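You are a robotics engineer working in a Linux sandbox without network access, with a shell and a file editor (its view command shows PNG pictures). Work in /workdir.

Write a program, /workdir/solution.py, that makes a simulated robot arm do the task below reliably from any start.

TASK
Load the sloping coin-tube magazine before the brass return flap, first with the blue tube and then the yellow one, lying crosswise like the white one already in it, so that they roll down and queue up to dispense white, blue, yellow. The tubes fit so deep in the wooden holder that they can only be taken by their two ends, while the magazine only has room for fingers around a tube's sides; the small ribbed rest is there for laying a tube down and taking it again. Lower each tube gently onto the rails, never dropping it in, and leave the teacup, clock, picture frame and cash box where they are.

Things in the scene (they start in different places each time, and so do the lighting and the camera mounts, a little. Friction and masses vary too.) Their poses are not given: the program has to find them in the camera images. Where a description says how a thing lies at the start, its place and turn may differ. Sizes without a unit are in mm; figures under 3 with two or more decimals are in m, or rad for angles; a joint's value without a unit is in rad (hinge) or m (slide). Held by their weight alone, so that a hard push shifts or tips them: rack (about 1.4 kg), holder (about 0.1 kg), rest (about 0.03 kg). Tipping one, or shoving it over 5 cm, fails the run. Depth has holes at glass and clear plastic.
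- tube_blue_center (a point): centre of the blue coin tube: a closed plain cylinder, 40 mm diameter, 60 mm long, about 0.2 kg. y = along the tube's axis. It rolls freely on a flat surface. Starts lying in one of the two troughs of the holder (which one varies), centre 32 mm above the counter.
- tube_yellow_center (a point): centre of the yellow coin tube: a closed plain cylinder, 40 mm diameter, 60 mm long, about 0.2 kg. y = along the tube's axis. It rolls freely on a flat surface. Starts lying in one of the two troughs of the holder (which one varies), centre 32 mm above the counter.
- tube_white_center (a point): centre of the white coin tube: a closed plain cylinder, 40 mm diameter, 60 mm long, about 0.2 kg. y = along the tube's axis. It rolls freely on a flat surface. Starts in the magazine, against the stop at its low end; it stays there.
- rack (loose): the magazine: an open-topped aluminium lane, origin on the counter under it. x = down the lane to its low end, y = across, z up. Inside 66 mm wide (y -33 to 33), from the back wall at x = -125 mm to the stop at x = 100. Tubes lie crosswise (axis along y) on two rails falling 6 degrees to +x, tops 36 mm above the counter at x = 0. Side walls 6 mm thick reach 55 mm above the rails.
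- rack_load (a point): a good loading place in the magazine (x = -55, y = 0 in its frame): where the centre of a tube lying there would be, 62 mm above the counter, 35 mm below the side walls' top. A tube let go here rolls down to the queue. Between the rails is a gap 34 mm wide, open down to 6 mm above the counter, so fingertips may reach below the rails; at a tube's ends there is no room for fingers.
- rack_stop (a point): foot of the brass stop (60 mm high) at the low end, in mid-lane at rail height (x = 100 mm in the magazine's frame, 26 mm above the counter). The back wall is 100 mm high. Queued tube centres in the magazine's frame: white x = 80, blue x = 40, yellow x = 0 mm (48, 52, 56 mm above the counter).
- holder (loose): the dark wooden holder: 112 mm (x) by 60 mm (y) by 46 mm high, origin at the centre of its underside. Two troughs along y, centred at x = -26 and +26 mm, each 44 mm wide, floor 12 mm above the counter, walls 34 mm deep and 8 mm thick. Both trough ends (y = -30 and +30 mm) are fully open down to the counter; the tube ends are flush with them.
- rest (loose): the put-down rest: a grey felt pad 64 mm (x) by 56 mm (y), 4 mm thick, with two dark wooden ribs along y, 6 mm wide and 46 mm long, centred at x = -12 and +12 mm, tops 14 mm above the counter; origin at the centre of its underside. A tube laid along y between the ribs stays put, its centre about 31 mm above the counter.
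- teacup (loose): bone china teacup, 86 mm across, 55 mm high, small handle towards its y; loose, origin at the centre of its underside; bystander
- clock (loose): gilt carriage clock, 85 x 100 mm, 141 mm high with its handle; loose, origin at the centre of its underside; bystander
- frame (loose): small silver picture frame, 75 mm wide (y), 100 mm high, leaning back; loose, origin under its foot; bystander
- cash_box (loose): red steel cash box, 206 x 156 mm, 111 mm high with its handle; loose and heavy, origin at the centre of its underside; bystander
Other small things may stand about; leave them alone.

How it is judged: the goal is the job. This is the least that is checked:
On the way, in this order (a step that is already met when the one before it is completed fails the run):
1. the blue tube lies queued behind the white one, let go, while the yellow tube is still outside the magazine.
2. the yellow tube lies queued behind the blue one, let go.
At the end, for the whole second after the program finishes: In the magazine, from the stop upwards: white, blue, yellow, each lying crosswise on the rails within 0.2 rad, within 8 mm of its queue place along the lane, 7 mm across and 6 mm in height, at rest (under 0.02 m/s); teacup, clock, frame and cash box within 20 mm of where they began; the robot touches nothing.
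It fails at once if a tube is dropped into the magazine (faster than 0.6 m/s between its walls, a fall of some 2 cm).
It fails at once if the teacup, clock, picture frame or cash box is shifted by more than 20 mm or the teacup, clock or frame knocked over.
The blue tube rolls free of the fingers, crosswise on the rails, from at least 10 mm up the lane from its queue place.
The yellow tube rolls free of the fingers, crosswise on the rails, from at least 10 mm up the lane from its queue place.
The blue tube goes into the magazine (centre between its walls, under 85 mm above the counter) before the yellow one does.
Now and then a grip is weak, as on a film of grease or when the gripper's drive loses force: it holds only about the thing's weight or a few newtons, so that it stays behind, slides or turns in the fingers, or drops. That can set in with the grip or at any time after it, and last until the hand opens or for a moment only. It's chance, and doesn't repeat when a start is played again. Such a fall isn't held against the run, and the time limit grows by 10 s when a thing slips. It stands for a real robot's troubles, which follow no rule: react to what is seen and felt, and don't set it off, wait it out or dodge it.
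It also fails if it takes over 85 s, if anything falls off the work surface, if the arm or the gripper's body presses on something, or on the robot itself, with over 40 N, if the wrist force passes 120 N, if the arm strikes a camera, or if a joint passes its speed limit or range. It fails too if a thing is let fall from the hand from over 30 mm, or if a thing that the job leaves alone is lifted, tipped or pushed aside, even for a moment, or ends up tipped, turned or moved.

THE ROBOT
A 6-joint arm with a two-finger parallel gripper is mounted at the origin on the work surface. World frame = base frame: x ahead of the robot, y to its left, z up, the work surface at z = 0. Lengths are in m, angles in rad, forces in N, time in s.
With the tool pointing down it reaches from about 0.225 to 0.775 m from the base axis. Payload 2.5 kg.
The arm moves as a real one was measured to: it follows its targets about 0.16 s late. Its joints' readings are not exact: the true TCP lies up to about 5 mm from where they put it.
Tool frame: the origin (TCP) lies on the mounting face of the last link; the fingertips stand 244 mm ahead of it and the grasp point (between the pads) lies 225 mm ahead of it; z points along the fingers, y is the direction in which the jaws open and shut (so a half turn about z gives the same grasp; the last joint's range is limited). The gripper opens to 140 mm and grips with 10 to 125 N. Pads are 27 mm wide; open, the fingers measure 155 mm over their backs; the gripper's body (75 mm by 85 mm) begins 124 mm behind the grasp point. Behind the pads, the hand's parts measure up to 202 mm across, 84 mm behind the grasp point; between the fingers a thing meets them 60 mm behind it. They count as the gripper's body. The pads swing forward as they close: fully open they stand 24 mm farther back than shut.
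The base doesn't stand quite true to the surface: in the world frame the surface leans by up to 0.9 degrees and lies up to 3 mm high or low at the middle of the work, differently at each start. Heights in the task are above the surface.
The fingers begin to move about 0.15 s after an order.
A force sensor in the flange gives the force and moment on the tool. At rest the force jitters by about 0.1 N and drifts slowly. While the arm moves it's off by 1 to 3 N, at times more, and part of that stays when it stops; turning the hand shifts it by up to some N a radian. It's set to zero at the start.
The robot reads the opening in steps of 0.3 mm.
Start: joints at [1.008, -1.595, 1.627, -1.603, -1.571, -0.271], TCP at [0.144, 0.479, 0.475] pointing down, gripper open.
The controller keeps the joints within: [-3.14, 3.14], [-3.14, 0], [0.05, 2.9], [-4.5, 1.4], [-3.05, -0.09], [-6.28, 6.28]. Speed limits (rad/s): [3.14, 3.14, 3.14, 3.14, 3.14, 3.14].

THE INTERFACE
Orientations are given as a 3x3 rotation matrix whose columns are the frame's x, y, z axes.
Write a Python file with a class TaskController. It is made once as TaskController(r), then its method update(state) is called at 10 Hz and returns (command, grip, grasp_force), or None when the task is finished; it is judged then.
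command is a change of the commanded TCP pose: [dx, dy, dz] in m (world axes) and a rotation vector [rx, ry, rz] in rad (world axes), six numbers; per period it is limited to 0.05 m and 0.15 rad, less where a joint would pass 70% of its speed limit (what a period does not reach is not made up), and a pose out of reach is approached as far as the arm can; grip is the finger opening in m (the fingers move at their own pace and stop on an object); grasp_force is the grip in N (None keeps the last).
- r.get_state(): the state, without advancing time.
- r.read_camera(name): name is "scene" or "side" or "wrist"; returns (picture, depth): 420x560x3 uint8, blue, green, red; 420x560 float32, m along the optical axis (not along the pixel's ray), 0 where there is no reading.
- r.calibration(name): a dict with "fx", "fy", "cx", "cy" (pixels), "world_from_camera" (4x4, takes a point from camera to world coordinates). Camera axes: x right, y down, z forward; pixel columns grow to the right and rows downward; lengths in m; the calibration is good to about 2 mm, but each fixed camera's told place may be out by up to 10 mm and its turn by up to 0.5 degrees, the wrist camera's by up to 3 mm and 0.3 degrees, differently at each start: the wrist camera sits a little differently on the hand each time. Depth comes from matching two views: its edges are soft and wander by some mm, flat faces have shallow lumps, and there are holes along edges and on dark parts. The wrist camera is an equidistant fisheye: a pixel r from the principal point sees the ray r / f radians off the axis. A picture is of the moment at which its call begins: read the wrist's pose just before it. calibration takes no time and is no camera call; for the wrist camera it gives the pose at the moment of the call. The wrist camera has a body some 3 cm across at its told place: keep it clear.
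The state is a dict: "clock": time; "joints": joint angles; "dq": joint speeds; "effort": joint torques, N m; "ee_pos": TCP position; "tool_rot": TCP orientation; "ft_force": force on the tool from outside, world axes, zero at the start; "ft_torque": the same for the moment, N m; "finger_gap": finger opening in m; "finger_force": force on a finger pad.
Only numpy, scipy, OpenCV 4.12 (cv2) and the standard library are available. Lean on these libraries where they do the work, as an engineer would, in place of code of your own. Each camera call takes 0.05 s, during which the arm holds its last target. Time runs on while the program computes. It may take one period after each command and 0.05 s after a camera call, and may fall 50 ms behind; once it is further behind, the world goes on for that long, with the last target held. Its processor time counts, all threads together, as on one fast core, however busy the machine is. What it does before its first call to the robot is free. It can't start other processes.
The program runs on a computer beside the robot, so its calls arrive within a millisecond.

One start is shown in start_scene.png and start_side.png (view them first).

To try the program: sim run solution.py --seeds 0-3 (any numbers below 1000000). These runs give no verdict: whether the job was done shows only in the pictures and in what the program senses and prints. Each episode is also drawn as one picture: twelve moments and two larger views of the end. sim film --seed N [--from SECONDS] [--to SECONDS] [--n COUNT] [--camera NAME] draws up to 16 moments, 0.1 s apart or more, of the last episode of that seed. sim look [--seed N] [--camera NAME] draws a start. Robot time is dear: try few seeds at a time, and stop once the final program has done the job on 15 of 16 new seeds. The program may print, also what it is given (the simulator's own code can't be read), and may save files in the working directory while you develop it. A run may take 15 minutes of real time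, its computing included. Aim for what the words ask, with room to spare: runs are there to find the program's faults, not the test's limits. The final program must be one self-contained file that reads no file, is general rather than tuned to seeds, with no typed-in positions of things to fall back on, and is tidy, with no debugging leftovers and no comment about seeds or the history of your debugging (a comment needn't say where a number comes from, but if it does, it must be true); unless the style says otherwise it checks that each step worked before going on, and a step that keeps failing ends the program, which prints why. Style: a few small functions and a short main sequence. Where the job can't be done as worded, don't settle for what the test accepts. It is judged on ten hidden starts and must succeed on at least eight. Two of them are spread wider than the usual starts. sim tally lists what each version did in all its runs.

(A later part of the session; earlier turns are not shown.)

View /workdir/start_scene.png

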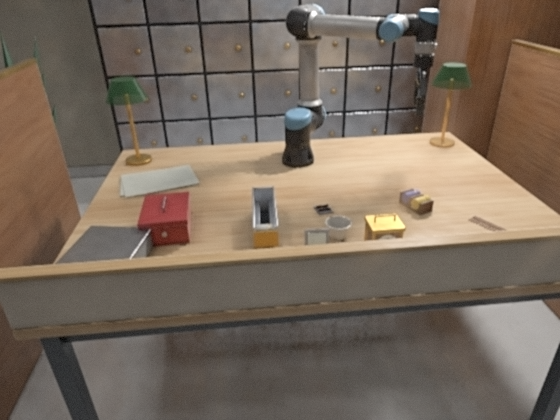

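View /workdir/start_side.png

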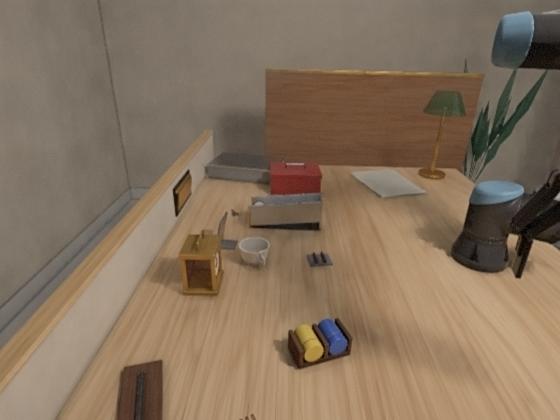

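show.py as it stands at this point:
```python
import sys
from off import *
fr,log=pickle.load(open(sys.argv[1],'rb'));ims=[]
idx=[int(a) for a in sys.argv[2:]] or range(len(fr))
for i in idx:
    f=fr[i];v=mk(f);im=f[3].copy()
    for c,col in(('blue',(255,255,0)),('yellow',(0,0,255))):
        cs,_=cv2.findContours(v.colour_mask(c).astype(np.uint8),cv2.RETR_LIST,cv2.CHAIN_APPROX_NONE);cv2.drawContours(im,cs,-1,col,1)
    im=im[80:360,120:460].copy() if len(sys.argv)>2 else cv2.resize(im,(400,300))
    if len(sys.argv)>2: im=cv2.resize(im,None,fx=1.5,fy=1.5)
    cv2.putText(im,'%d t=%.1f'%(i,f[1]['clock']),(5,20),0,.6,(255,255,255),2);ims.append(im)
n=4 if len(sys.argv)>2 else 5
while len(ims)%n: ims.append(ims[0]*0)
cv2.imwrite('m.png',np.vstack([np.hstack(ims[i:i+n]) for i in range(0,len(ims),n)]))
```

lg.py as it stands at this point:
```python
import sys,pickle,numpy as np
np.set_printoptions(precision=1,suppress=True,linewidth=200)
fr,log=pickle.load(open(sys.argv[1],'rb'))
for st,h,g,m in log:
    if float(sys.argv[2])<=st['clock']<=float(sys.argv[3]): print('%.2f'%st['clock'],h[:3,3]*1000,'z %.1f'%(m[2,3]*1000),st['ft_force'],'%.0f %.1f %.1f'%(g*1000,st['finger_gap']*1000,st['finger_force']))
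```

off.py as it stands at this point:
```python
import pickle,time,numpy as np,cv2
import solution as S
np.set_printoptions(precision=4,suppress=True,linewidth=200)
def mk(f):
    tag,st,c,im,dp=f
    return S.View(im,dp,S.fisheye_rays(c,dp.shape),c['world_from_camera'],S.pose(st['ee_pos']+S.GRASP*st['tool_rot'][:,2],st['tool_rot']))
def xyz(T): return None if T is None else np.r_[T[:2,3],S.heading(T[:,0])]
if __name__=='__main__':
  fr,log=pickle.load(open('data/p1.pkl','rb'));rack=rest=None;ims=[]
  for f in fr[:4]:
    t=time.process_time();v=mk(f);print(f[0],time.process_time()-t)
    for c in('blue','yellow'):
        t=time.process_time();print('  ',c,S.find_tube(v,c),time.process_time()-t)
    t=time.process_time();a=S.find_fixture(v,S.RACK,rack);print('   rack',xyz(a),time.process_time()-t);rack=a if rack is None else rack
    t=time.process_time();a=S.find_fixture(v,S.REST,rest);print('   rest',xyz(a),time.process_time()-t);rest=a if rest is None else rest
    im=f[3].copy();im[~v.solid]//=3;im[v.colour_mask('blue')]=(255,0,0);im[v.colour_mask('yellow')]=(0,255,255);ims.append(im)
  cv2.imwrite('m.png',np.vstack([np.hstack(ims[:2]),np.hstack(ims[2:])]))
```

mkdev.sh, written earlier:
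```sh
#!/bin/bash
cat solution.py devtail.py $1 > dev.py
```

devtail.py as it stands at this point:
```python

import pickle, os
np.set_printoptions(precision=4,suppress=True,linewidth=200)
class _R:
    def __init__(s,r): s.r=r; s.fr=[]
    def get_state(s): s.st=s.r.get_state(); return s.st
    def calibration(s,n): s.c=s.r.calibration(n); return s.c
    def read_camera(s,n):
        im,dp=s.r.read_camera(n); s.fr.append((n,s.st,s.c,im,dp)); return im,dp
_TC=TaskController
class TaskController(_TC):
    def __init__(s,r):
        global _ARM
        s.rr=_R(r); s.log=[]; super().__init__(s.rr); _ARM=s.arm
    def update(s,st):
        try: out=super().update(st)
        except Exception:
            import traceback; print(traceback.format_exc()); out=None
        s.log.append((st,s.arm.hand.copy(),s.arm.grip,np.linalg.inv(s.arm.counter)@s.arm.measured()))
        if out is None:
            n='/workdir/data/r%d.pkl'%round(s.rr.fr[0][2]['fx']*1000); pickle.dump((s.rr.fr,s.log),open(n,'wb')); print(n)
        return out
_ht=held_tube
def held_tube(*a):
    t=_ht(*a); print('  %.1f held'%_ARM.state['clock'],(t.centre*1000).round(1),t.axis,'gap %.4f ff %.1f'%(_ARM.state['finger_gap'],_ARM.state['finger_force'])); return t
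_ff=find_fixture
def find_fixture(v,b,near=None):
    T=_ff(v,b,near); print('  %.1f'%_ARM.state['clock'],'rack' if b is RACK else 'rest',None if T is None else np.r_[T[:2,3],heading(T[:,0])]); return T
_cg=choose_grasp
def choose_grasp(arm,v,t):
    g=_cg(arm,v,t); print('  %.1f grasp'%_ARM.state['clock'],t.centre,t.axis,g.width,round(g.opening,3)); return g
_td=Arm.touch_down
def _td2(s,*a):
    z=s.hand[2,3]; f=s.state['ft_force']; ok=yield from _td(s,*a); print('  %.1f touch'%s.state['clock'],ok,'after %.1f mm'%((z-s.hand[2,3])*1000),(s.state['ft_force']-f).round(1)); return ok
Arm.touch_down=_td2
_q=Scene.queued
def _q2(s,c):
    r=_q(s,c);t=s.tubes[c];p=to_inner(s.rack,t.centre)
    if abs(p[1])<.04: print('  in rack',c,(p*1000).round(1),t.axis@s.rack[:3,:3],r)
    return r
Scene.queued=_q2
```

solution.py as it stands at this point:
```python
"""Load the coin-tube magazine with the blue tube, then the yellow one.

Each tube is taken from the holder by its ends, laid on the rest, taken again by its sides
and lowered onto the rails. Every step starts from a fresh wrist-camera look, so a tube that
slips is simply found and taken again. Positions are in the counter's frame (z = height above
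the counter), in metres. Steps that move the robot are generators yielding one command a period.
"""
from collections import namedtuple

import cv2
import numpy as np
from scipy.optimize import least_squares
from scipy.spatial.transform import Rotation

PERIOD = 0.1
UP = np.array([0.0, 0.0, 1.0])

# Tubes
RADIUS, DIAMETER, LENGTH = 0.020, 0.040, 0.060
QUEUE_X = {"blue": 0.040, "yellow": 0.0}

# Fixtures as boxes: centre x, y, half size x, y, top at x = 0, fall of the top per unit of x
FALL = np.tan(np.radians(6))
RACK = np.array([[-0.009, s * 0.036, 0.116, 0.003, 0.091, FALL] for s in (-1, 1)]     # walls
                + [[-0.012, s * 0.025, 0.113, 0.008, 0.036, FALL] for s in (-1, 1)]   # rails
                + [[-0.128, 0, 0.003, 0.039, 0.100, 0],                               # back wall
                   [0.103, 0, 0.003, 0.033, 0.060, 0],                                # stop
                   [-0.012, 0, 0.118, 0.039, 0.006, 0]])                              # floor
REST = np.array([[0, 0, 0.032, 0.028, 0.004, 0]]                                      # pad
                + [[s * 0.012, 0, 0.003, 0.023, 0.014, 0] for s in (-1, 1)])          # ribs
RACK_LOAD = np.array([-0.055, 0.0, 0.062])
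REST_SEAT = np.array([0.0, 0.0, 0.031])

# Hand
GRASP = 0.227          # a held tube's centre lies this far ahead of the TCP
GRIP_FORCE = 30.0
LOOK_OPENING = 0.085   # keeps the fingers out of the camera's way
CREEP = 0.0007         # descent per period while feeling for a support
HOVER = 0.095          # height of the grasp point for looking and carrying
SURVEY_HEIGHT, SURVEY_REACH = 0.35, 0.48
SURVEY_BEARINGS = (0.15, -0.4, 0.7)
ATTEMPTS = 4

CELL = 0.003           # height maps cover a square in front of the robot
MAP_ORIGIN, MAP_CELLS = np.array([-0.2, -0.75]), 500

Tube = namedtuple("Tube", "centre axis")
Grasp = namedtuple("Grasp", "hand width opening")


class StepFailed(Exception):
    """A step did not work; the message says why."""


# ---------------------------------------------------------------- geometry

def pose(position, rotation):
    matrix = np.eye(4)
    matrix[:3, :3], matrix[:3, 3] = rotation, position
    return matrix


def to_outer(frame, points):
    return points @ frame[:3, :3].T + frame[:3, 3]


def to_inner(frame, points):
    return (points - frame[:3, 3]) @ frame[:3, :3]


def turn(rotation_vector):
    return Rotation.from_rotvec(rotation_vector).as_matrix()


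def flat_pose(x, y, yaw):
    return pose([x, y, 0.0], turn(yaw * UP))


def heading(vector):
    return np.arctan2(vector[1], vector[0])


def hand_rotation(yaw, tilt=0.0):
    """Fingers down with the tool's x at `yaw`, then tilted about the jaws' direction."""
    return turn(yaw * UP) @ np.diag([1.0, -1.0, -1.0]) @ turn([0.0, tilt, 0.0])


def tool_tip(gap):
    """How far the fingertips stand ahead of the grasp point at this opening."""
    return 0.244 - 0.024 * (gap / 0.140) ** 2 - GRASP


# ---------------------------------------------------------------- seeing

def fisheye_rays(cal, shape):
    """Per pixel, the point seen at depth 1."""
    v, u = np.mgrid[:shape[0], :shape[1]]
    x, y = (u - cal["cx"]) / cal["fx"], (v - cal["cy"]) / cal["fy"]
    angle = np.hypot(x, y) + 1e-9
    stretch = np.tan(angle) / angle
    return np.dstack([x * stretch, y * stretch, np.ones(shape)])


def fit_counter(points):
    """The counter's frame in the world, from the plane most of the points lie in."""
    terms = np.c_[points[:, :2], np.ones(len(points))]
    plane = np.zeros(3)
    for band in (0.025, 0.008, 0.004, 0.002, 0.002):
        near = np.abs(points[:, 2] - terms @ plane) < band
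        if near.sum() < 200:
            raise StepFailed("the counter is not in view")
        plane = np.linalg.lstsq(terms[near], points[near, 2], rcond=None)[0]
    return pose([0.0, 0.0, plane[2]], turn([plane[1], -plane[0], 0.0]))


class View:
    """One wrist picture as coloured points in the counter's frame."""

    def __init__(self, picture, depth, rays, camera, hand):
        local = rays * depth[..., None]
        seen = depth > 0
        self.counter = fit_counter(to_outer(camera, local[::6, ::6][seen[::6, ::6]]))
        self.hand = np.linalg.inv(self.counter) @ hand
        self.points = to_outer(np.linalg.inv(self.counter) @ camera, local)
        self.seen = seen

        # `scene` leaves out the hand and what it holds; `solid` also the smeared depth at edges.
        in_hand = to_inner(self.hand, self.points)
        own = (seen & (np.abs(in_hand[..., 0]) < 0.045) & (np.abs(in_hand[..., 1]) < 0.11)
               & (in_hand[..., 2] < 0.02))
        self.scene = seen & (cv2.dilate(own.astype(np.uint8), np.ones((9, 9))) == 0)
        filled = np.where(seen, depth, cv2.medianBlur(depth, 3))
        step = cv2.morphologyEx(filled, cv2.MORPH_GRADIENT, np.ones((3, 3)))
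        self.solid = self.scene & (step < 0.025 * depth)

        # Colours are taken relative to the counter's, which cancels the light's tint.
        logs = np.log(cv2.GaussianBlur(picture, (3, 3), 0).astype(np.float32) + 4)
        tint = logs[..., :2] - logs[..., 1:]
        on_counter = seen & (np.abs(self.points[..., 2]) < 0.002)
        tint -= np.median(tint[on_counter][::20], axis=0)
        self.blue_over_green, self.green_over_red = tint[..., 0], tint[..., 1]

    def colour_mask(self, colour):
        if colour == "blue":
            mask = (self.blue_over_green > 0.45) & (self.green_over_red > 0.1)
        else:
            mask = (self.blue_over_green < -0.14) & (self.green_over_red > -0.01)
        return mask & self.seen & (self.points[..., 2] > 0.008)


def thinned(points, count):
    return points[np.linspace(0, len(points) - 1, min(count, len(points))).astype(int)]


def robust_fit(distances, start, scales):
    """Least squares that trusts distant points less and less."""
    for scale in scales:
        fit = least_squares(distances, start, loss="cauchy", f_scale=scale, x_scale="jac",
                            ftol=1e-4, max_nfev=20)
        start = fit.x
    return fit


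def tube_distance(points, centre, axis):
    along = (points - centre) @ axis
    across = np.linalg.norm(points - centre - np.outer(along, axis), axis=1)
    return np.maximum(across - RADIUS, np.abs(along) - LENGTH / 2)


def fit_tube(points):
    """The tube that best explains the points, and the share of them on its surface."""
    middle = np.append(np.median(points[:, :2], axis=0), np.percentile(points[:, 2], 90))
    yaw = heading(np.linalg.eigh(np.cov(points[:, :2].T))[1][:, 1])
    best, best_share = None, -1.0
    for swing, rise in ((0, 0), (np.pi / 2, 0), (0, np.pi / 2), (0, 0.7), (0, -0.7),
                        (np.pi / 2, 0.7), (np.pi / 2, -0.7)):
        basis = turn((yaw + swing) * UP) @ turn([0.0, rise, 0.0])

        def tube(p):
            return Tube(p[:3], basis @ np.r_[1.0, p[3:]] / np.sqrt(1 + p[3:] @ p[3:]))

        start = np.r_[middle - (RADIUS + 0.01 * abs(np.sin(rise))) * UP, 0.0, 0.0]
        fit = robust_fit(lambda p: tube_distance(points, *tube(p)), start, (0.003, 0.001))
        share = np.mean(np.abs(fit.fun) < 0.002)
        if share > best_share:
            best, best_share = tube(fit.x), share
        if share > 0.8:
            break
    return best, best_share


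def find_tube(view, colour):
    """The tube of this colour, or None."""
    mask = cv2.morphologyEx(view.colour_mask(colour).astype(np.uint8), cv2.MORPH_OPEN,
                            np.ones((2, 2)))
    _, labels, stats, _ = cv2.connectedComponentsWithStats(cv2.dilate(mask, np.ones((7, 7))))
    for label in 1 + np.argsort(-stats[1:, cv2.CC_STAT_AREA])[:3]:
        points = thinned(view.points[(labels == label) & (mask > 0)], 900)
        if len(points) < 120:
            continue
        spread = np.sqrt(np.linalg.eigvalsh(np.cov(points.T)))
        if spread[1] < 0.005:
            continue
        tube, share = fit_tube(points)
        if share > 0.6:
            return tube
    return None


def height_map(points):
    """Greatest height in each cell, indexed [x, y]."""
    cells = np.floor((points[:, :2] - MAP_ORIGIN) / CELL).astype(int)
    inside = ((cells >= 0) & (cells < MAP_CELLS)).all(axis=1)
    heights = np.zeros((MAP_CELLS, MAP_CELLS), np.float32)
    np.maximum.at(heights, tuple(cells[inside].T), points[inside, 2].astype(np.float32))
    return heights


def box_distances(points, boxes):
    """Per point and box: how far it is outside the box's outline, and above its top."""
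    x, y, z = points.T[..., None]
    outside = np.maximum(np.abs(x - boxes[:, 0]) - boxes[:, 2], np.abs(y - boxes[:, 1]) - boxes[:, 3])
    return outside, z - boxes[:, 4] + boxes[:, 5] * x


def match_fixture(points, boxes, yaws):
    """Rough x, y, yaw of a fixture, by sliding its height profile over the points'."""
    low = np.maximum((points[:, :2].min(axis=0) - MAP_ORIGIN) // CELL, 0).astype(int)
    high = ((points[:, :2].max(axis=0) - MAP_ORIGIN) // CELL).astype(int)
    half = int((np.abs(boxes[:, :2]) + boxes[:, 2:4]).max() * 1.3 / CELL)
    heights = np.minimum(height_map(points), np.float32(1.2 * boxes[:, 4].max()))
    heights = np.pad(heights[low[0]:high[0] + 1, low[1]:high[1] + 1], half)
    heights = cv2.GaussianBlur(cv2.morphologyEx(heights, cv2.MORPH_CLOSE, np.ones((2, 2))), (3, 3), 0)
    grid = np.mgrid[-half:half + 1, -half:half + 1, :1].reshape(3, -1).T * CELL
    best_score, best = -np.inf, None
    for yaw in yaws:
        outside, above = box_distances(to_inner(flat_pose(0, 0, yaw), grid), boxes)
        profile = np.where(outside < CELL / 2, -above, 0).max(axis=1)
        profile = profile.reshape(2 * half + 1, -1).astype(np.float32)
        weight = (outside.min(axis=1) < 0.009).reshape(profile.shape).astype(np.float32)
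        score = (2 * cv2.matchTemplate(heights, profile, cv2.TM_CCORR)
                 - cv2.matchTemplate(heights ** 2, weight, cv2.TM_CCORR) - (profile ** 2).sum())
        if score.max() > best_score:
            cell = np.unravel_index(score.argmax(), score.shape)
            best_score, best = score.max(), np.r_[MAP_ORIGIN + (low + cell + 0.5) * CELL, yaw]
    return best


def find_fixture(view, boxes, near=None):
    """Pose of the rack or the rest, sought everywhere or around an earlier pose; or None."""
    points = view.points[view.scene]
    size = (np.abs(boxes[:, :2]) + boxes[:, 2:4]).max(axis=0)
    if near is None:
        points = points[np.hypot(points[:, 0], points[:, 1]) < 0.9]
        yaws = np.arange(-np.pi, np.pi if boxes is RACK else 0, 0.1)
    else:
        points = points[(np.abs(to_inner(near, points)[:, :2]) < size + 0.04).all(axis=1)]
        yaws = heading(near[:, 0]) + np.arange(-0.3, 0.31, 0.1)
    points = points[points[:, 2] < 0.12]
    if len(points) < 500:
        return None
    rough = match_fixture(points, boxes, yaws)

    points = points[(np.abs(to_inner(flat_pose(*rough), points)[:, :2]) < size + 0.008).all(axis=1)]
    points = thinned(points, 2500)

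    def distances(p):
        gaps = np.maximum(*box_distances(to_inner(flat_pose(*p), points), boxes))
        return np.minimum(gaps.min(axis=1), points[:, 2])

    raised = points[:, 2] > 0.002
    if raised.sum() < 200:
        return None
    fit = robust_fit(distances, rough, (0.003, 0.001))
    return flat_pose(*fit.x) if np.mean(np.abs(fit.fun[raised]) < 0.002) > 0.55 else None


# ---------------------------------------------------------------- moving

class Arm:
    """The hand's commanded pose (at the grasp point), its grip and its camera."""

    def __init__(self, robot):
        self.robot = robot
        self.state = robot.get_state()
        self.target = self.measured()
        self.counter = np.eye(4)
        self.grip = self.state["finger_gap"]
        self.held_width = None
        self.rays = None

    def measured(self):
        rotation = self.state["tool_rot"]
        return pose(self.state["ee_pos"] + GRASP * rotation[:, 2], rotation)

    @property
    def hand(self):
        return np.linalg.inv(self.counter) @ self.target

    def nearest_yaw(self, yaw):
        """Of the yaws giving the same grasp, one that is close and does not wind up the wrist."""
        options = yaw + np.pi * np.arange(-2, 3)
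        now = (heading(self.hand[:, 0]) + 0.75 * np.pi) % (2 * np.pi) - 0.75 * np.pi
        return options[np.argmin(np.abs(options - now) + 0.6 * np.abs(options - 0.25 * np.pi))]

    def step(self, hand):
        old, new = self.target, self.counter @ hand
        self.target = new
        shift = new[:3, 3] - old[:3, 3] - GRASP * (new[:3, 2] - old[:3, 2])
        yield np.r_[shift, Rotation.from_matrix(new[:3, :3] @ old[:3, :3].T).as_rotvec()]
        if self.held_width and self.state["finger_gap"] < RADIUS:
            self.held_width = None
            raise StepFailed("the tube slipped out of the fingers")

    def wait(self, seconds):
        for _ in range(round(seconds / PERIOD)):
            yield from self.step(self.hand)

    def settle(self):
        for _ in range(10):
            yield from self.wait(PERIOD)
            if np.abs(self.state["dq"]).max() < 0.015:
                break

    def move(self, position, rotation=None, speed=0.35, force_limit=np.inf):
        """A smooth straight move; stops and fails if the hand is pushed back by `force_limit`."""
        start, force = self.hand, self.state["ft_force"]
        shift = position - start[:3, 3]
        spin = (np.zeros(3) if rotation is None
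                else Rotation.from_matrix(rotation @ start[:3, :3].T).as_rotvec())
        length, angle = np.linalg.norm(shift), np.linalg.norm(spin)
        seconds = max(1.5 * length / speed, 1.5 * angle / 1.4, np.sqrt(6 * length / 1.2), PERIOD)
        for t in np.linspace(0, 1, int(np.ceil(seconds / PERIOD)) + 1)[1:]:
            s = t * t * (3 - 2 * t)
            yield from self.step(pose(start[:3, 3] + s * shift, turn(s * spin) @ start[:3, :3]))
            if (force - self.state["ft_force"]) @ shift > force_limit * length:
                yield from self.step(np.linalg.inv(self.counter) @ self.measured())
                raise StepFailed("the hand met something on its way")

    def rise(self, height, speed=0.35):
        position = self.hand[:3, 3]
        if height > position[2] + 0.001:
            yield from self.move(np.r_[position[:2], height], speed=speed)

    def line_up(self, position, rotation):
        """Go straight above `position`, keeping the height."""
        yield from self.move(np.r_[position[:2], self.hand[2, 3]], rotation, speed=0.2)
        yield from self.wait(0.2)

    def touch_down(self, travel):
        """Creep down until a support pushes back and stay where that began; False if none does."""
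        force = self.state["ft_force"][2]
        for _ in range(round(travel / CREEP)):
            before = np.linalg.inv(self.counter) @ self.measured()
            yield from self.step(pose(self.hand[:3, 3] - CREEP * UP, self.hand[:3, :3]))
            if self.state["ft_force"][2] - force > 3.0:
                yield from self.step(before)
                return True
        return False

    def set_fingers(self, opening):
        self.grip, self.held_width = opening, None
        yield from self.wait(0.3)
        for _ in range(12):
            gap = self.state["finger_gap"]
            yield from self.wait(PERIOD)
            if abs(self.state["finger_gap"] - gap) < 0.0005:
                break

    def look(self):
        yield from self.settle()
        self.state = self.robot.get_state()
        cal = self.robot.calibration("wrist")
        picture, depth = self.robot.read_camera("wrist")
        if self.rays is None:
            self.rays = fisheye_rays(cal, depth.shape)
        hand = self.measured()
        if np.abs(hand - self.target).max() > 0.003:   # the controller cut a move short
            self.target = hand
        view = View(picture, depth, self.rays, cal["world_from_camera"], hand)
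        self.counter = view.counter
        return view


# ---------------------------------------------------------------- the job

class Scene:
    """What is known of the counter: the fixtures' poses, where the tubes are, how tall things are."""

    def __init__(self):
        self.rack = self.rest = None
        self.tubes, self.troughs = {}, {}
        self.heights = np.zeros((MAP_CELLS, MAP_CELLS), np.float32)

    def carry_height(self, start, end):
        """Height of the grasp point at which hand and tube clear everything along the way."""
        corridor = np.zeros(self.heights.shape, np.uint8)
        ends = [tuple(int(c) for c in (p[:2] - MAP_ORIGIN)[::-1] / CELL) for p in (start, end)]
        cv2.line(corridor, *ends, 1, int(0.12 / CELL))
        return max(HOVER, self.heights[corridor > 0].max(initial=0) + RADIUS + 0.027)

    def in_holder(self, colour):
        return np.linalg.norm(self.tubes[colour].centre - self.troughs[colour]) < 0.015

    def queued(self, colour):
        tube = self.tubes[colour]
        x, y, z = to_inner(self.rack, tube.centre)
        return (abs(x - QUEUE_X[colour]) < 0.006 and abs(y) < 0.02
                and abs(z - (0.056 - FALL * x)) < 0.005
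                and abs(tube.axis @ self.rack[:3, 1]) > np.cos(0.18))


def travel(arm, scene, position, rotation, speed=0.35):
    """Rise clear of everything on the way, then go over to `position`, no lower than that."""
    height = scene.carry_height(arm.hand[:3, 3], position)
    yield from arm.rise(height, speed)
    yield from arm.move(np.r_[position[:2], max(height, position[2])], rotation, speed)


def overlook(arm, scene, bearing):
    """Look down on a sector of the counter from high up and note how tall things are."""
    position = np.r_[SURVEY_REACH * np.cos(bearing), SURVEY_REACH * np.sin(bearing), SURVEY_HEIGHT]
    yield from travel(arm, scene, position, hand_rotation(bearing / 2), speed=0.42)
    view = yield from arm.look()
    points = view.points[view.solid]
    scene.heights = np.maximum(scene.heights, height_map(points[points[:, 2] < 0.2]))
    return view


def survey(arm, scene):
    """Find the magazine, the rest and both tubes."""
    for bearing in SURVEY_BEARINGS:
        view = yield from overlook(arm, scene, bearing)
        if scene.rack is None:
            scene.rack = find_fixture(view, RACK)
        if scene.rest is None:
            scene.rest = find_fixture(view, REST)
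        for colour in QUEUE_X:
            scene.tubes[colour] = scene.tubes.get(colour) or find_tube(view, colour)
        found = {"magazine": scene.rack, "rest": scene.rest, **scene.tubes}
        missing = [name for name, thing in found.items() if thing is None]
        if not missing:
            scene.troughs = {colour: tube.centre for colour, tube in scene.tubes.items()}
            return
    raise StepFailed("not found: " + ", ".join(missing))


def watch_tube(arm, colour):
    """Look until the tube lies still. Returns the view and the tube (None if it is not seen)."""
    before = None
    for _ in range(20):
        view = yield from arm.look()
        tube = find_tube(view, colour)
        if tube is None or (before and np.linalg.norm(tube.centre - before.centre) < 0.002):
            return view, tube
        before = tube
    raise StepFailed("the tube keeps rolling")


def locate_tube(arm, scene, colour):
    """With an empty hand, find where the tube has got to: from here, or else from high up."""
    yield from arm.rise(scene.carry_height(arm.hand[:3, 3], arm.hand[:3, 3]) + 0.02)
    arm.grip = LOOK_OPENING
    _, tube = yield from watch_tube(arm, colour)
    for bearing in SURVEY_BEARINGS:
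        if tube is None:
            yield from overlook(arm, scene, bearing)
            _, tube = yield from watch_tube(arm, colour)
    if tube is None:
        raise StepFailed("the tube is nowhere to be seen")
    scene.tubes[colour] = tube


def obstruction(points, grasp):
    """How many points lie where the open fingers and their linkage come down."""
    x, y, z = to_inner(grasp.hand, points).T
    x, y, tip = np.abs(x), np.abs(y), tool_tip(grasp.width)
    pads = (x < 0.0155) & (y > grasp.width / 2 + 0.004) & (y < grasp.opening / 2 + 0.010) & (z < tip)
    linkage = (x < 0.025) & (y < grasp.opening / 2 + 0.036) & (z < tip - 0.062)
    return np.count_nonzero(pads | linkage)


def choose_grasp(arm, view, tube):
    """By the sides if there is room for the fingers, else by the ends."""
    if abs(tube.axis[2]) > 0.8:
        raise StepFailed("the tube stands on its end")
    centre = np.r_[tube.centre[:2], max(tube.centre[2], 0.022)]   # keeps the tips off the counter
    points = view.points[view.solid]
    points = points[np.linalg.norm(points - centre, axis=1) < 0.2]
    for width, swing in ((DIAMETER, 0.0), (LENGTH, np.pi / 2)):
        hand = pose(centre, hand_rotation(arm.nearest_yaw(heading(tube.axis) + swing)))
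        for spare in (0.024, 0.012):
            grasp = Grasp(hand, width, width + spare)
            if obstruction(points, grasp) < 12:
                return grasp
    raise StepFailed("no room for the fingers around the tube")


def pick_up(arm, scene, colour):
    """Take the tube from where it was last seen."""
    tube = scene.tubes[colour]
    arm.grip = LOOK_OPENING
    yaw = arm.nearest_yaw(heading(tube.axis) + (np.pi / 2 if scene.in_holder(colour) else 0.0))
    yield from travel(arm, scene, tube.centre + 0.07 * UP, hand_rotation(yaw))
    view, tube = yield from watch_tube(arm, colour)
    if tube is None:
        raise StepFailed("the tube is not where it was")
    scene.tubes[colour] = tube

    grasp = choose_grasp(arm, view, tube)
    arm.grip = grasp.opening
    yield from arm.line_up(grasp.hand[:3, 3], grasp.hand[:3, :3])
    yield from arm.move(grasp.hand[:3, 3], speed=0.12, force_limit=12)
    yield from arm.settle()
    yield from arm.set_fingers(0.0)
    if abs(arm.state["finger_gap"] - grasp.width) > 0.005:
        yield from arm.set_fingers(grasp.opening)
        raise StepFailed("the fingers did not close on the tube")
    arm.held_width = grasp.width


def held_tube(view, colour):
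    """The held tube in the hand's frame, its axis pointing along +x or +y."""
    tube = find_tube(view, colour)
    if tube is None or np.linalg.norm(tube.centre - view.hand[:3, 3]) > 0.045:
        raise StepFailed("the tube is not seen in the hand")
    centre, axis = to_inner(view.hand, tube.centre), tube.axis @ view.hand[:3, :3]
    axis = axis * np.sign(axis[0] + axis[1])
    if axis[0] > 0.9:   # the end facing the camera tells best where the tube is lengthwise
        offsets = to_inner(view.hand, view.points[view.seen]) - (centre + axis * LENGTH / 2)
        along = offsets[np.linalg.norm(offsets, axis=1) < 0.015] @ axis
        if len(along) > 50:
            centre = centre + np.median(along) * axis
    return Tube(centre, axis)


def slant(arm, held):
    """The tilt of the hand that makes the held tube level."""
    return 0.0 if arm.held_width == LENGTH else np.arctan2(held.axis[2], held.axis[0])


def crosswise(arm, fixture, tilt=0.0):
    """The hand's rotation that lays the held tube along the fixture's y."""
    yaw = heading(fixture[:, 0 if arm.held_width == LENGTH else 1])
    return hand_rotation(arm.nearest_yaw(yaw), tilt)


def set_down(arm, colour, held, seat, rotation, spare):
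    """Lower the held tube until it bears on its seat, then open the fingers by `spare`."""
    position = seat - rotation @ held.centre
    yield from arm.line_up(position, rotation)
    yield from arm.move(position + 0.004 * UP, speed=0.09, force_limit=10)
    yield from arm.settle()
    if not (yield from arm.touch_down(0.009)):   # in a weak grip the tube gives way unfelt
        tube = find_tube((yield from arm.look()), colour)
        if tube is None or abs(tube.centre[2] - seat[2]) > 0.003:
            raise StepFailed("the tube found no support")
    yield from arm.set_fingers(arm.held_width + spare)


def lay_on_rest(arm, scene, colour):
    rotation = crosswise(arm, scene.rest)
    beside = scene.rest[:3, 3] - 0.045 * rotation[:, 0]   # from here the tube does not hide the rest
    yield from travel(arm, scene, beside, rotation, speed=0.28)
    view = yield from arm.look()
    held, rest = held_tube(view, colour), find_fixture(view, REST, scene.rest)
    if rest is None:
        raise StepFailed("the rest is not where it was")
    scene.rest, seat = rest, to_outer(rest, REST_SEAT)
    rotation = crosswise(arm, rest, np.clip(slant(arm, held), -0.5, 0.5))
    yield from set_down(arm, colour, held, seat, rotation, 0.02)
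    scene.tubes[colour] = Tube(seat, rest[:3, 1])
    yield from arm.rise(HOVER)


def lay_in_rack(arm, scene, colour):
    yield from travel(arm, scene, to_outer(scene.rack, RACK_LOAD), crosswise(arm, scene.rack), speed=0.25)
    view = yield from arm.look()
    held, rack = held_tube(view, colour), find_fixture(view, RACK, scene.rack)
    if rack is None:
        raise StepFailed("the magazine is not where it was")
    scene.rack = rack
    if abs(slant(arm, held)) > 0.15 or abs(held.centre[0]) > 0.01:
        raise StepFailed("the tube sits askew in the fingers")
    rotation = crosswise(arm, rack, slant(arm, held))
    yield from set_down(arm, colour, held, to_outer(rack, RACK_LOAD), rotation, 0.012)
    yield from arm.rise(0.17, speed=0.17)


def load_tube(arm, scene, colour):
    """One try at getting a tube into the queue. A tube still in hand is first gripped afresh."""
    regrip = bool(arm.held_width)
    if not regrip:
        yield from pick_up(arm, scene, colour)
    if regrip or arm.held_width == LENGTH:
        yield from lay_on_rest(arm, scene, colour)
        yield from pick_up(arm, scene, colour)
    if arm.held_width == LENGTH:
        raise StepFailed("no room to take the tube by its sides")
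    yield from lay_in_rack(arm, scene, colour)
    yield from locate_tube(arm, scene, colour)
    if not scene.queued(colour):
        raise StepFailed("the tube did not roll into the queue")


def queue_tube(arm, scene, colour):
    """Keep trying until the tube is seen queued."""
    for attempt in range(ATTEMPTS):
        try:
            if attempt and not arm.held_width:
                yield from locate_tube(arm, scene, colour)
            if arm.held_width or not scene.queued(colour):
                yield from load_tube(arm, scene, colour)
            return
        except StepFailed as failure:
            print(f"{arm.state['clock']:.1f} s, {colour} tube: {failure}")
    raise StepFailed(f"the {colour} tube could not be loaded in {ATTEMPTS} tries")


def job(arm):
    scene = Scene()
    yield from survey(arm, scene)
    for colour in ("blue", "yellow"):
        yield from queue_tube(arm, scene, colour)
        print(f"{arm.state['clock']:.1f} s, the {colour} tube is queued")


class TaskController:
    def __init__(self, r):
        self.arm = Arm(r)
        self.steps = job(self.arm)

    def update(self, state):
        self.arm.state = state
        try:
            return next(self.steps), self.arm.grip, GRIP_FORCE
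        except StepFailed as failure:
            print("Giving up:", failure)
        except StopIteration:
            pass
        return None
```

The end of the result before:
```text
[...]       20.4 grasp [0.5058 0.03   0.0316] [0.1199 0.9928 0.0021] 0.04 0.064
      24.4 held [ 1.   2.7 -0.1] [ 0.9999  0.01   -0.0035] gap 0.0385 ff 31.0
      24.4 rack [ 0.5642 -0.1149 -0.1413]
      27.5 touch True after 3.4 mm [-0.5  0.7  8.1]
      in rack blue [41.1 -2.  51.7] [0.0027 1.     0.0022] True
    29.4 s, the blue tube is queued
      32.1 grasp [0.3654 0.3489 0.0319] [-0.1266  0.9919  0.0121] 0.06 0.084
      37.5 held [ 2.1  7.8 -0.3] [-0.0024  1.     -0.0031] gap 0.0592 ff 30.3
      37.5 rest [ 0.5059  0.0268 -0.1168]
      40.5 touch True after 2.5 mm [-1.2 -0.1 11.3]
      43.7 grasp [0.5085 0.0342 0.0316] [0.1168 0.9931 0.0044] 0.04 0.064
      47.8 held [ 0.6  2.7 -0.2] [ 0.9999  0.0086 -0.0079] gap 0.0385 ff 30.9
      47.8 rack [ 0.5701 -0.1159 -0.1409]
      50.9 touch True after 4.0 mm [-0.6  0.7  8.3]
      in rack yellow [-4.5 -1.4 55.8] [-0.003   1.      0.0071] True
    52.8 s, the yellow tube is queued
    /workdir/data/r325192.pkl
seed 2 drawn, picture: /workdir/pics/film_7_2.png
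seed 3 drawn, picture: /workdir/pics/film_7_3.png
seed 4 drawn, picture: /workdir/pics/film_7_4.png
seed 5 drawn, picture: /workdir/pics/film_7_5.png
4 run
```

```bash
cd /workdir; mv data/r325192.pkl data/s5a.pkl; sed -i "s|round(s.rr.fr\[0\]\[2\]\['fx'\]\*1000)|(round(abs(s.rr.r.calibration('side')['world_from_camera'][0,3])*1e6))|" devtail.py; python3 -c "
import pickle
fr,log=pickle.load(open('data/s5a.pkl','rb'));print([(i,round(f[1]['clock'],1)) for i,f in enumerate(fr)])"; python3 show.py data/s5a.pkl 0 1 10 13 15 16 18 19; python3 lg.py data/s5a.pkl 6.5 8.3;  python3 lg.py data/s5a.pkl 33.5 35
```

View /workdir/m.png

View /workdir/pics/film_7_3.png

```text
[(0, 2.3), (1, 5.2), (2, 5.3), (3, 9.6), (4, 15.5), (5, 15.7), (6, 18.7), (7, 18.9), (8, 19.5), (9, 19.7), (10, 25.1), (11, 30.0), (12, 30.2), (13, 33.2), (14, 33.4), (15, 38.3), (16, 44.5), (17, 44.6), (18, 44.8), (19, 44.9), (20, 51.0), (21, 53.5), (22, 59.2), (23, 59.3), (24, 64.9), (25, 69.6), (26, 69.8)]
6.58 [447.  371.3  31.6] z 45.4 [-1.4 -2.  -1.3] 84 84.1 0.0
6.67 [447.  371.3  31.6] z 38.1 [-2.1 -1.8 -1.1] 84 84.1 0.0
6.78 [447.  371.3  31.6] z 33.9 [-1.3 -1.4 -0.7] 84 84.1 0.0
6.88 [447.  371.3  31.6] z 32.2 [-1.5 -1.9  0.7] 84 84.1 0.0
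6.97 [447.  371.3  31.6] z 31.8 [-1.8 -1.8  0.3] 0 84.1 0.0
7.08 [447.  371.3  31.6] z 31.7 [-1.5 -1.5  0.3] 0 84.1 0.0
7.17 [447.  371.3  31.6] z 31.6 [-1.6 -1.3  0.1] 0 74.1 0.0
7.28 [447.  371.3  31.6] z 31.9 [-2.2 -2.1  3.7] 0 59.2 31.0
7.38 [447.  371.3  36.7] z 31.9 [-2.5 -1.9  3.3] 0 59.2 31.0
7.47 [447.  371.3  49.5] z 32.1 [-2.9 -1.9 -2.6] 0 59.2 30.5
7.58 [447.  371.3  66.2] z 35.4 [-1.7 -1.9 -3. ] 0 59.2 30.5
7.67 [447.  371.3  82.9] z 44.5 [-1.3 -2.5 -3.5] 0 59.2 30.5
7.78 [447.  371.3  95.7] z 58.4 [-2.8 -0.3 -3.7] 0 59.2 30.5
7.88 [447.  371.3 100.8] z 74.0 [-2.6 -2.7 -2.1] 0 59.2 30.5
7.97 [446.8 367.3 100.8] z 87.7 [-2.4 -2.  -0.9] 0 59.2 30.5
8.07 [446.1 356.  100.8] z 96.1 [-2.6 -0.5 -0.2] 0 59.2 30.5
8.18 [445.  338.8 100.8] z 99.3 [-2.2 -1.1 -2.1] 0 59.2 30.5
8.28 [443.7 316.9 100.8] z 100.2 [-2.5 -0.9 -2.2] 0 59.2 30.5
33.52 [397.1 356.2 153.7] z 153.7 [-2.5 -2.5  0.1] 84 84.9 0.0
33.62 [397.1 356.2 153.7] z 153.7 [-2.4 -2.3  0.4] 84 84.1 0.0
33.72 [397.1 356.2 153.7] z 153.8 [-2.4 -2.4  0.3] 84 84.1 0.0
33.82 [397.1 356.2 152.4] z 153.7 [-1.9 -1.9 -0.1] 84 84.1 0.0
33.92 [397.1 356.2 148.5] z 153.6 [-2.2 -2.5 -0. ] 84 84.1 0.0
34.02 [397.1 356.2 142.5] z 152.7 [-1.8 -2.5  0.4] 84 84.1 0.0
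34.12 [397.1 356.2 134.7] z 149.8 [-1.7 -1.7  0.8] 84 84.1 0.0
34.22 [397.1 356.2 125.4] z 144.9 [-1.5 -1.2  0.2] 84 84.1 0.0
34.32 [397.1 356.2 115.1] z 138.1 [-0.9 -1.6  1.1] 84 84.1 0.0
34.42 [397.1 356.2 104.1] z 129.7 [-2.9 -0.9  0.6] 84 84.1 0.0
34.52 [397.1 356.2  92.7] z 120.1 [-1.4 -1.1 -0. ] 84 84.1 0.0
34.62 [397.1 356.2  81.4] z 109.5 [-2.6 -1.4 -0.5] 84 84.1 0.0
34.72 [397.1 356.2  70.3] z 98.4 [-2.  -2.9 -0.7] 84 84.1 0.0
34.82 [397.1 356.2  60. ] z 87.2 [-1.7 -2.   0.6] 84 84.1 0.0
34.92 [397.1 356.2  50.8] z 76.1 [-2.5 -1.5 -0.2] 84 84.1 0.0
```

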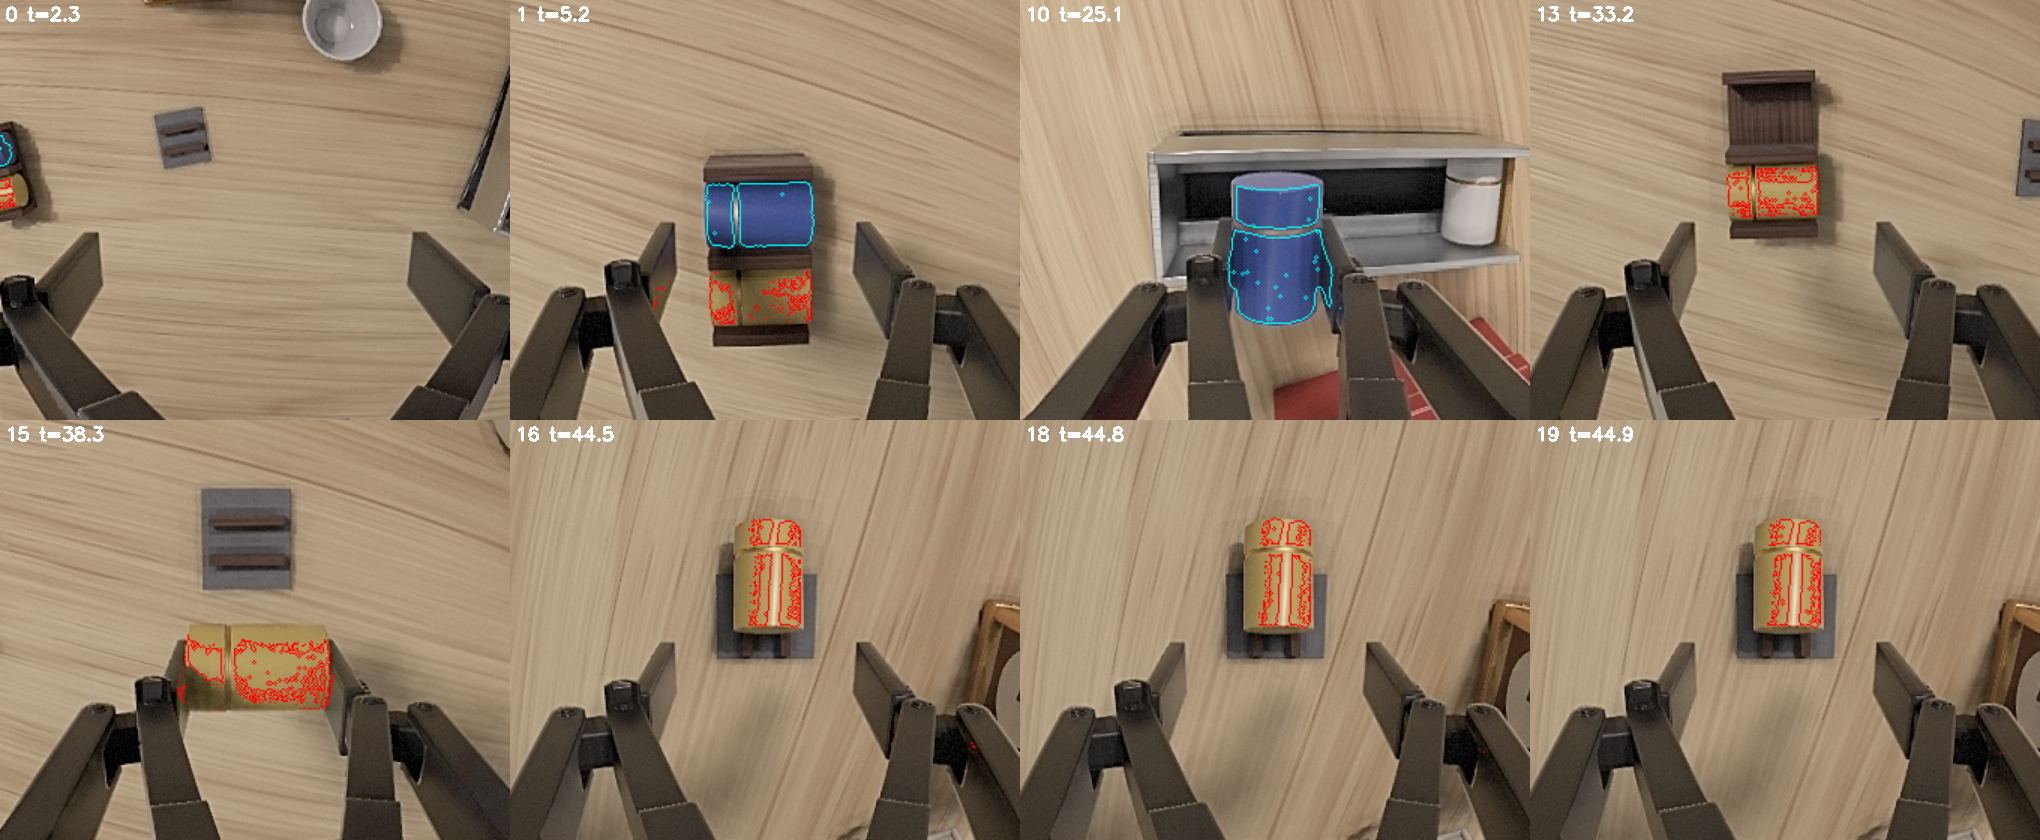

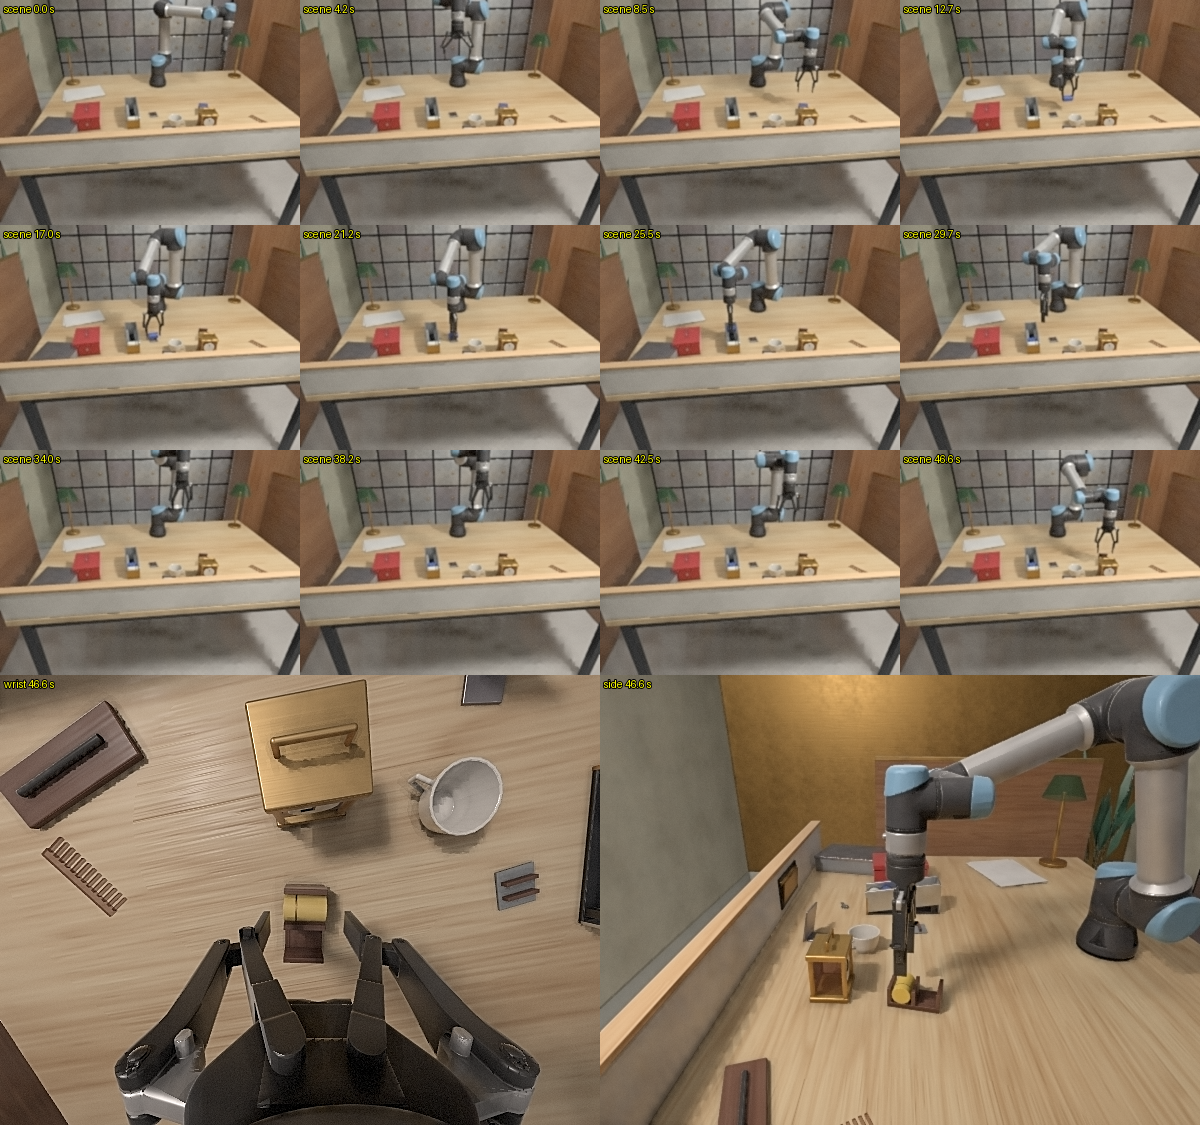

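```bash
cd /workdir; mv data/s5a.pkl data/s2a.pkl; sed -i 's/SURVEY_BEARINGS = (0.15, -0.4, 0.7)/SURVEY_BEARINGS = (0.08, -0.4, 0.6)/' solution.py; cat > t_survey.py <<'E'
def job(arm):
    scene=Scene()
    yield from overlook(arm,scene,SURVEY_BEARINGS[0])
E
./mkdev.sh t_survey.py; sim run dev.py --seeds 3-12 | grep -E "pkl|rror"; mkdir -p data/sv; mv data/r*.pkl data/sv/; cat > an4.py <<'E'
from off import *
import glob
ims=[]
for fn in sorted(glob.glob('data/sv/*.pkl')):
    fr,log=pickle.load(open(fn,'rb'));v=mk(fr[0]);b=S.find_tube(v,'blue')
    print(fn,'rack',xyz(S.find_fixture(v,S.RACK)),'rest',xyz(S.find_fixture(v,S.REST)),'blue',b and b.centre)
    n=np.cross(b.axis,S.UP)
    for sg in(0,1,-1):
        c=b.centre+sg*.052*n;m=v.seen&(abs(S.tube_distance(v.points.reshape(-1,3),c,b.axis)).reshape(420,560)<.002)&(v.points[...,2]>.044)
        if m.sum()>80: print('    ',sg,m.sum(),np.percentile(v.blue_over_green[m],[10,50,90]).round(2),np.percentile(v.green_over_red[m],[10,50,90]).round(2))
    ims.append(fr[0][3][:280])
cv2.imwrite('m.png',np.vstack([np.hstack((ims+[ims[0]*0]*2)[i:i+3]) for i in range(0,12,3)]))
E
python3 an4.py
```

View /workdir/m.png

```text
    /workdir/data/r559508.pkl
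    /workdir/data/r608210.pkl
    /workdir/data/r568748.pkl
    /workdir/data/r592539.pkl
    /workdir/data/r564689.pkl
    /workdir/data/r604587.pkl
    /workdir/data/r606042.pkl
    /workdir/data/r610765.pkl
    /workdir/data/r592884.pkl
    /workdir/data/r564085.pkl
data/sv/r559508.pkl rack [ 0.5581 -0.2389  0.0395] rest [ 0.5099 -0.0985 -3.0237] blue [0.5017 0.2454 0.0315]
     0 552 [0.43 0.61 0.71] [0.19 0.29 0.39]
     1 585 [-0.26 -0.21 -0.1 ] [-0.03 -0.01  0.02]
data/sv/r564085.pkl rack None rest [ 0.4959 -0.009  -0.1216] blue [0.5024 0.3888 0.0313]
     0 410 [0.61 0.69 0.71] [0.26 0.34 0.37]
     -1 404 [-0.31 -0.28 -0.24] [0.02 0.03 0.04]
data/sv/r564689.pkl rack [ 0.5066 -0.1862  2.9698] rest [ 0.4188 -0.0263 -0.7083] blue [0.4523 0.3418 0.0317]
     0 459 [0.58 0.67 0.73] [0.26 0.37 0.41]
     1 490 [-0.32 -0.27 -0.23] [0.03 0.06 0.06]
data/sv/r568748.pkl rack [ 0.5588 -0.1205 -0.1399] rest [ 0.5027  0.0276 -0.1272] blue [0.4195 0.3602 0.0317]
     0 429 [0.41 0.6  0.69] [0.19 0.28 0.37]
     -1 388 [-0.28 -0.21 -0.12] [-0.    0.02  0.04]
data/sv/r592539.pkl rack [ 0.4696 -0.2014  3.0605] rest [ 0.4314 -0.0388 -2.9614] blue [0.493  0.2615 0.0317]
     0 578 [0.43 0.6  0.67] [0.19 0.28 0.37]
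     -1 562 [-0.31 -0.26 -0.12] [0.01 0.03 0.05]
data/sv/r592884.pkl rack None rest [ 0.4449 -0.0283 -0.1561] blue [0.4943 0.3079 0.0317]
     0 504 [0.59 0.68 0.72] [0.25 0.35 0.39]
     1 484 [-0.33 -0.29 -0.25] [0.04 0.06 0.07]
data/sv/r604587.pkl rack [ 0.537  -0.2568  0.1939] rest [ 0.4471  0.0116 -0.2083] blue [0.3729 0.2978 0.0314]
     0 421 [0.53 0.64 0.69] [0.2  0.3  0.35]
     1 494 [-0.31 -0.27 -0.2 ] [0.03 0.04 0.05]
data/sv/r606042.pkl rack [ 0.5946 -0.243   0.1581] rest [ 0.5315  0.0008 -2.7921] blue [0.3904 0.3378 0.0313]
     0 372 [0.37 0.44 0.51] [0.1  0.14 0.17]
     -1 299 [-0.22 -0.15 -0.03] [-0.05 -0.03  0.01]
data/sv/r608210.pkl rack [ 0.5971 -0.1756 -0.2604] rest [ 0.4801 -0.0162 -2.8448] blue [0.4927 0.2512 0.0316]
     0 570 [0.5  0.62 0.67] [0.18 0.28 0.34]
     1 538 [-0.29 -0.24 -0.21] [-0.04 -0.02 -0.01]
data/sv/r610765.pkl rack [ 0.5578 -0.2428 -0.2247] rest [ 0.4372  0.0585 -2.6147] blue [0.4528 0.3524 0.0316]
     0 461 [0.48 0.57 0.63] [0.2  0.29 0.36]
     1 472 [-0.33 -0.27 -0.21] [0.05 0.08 0.08]
```

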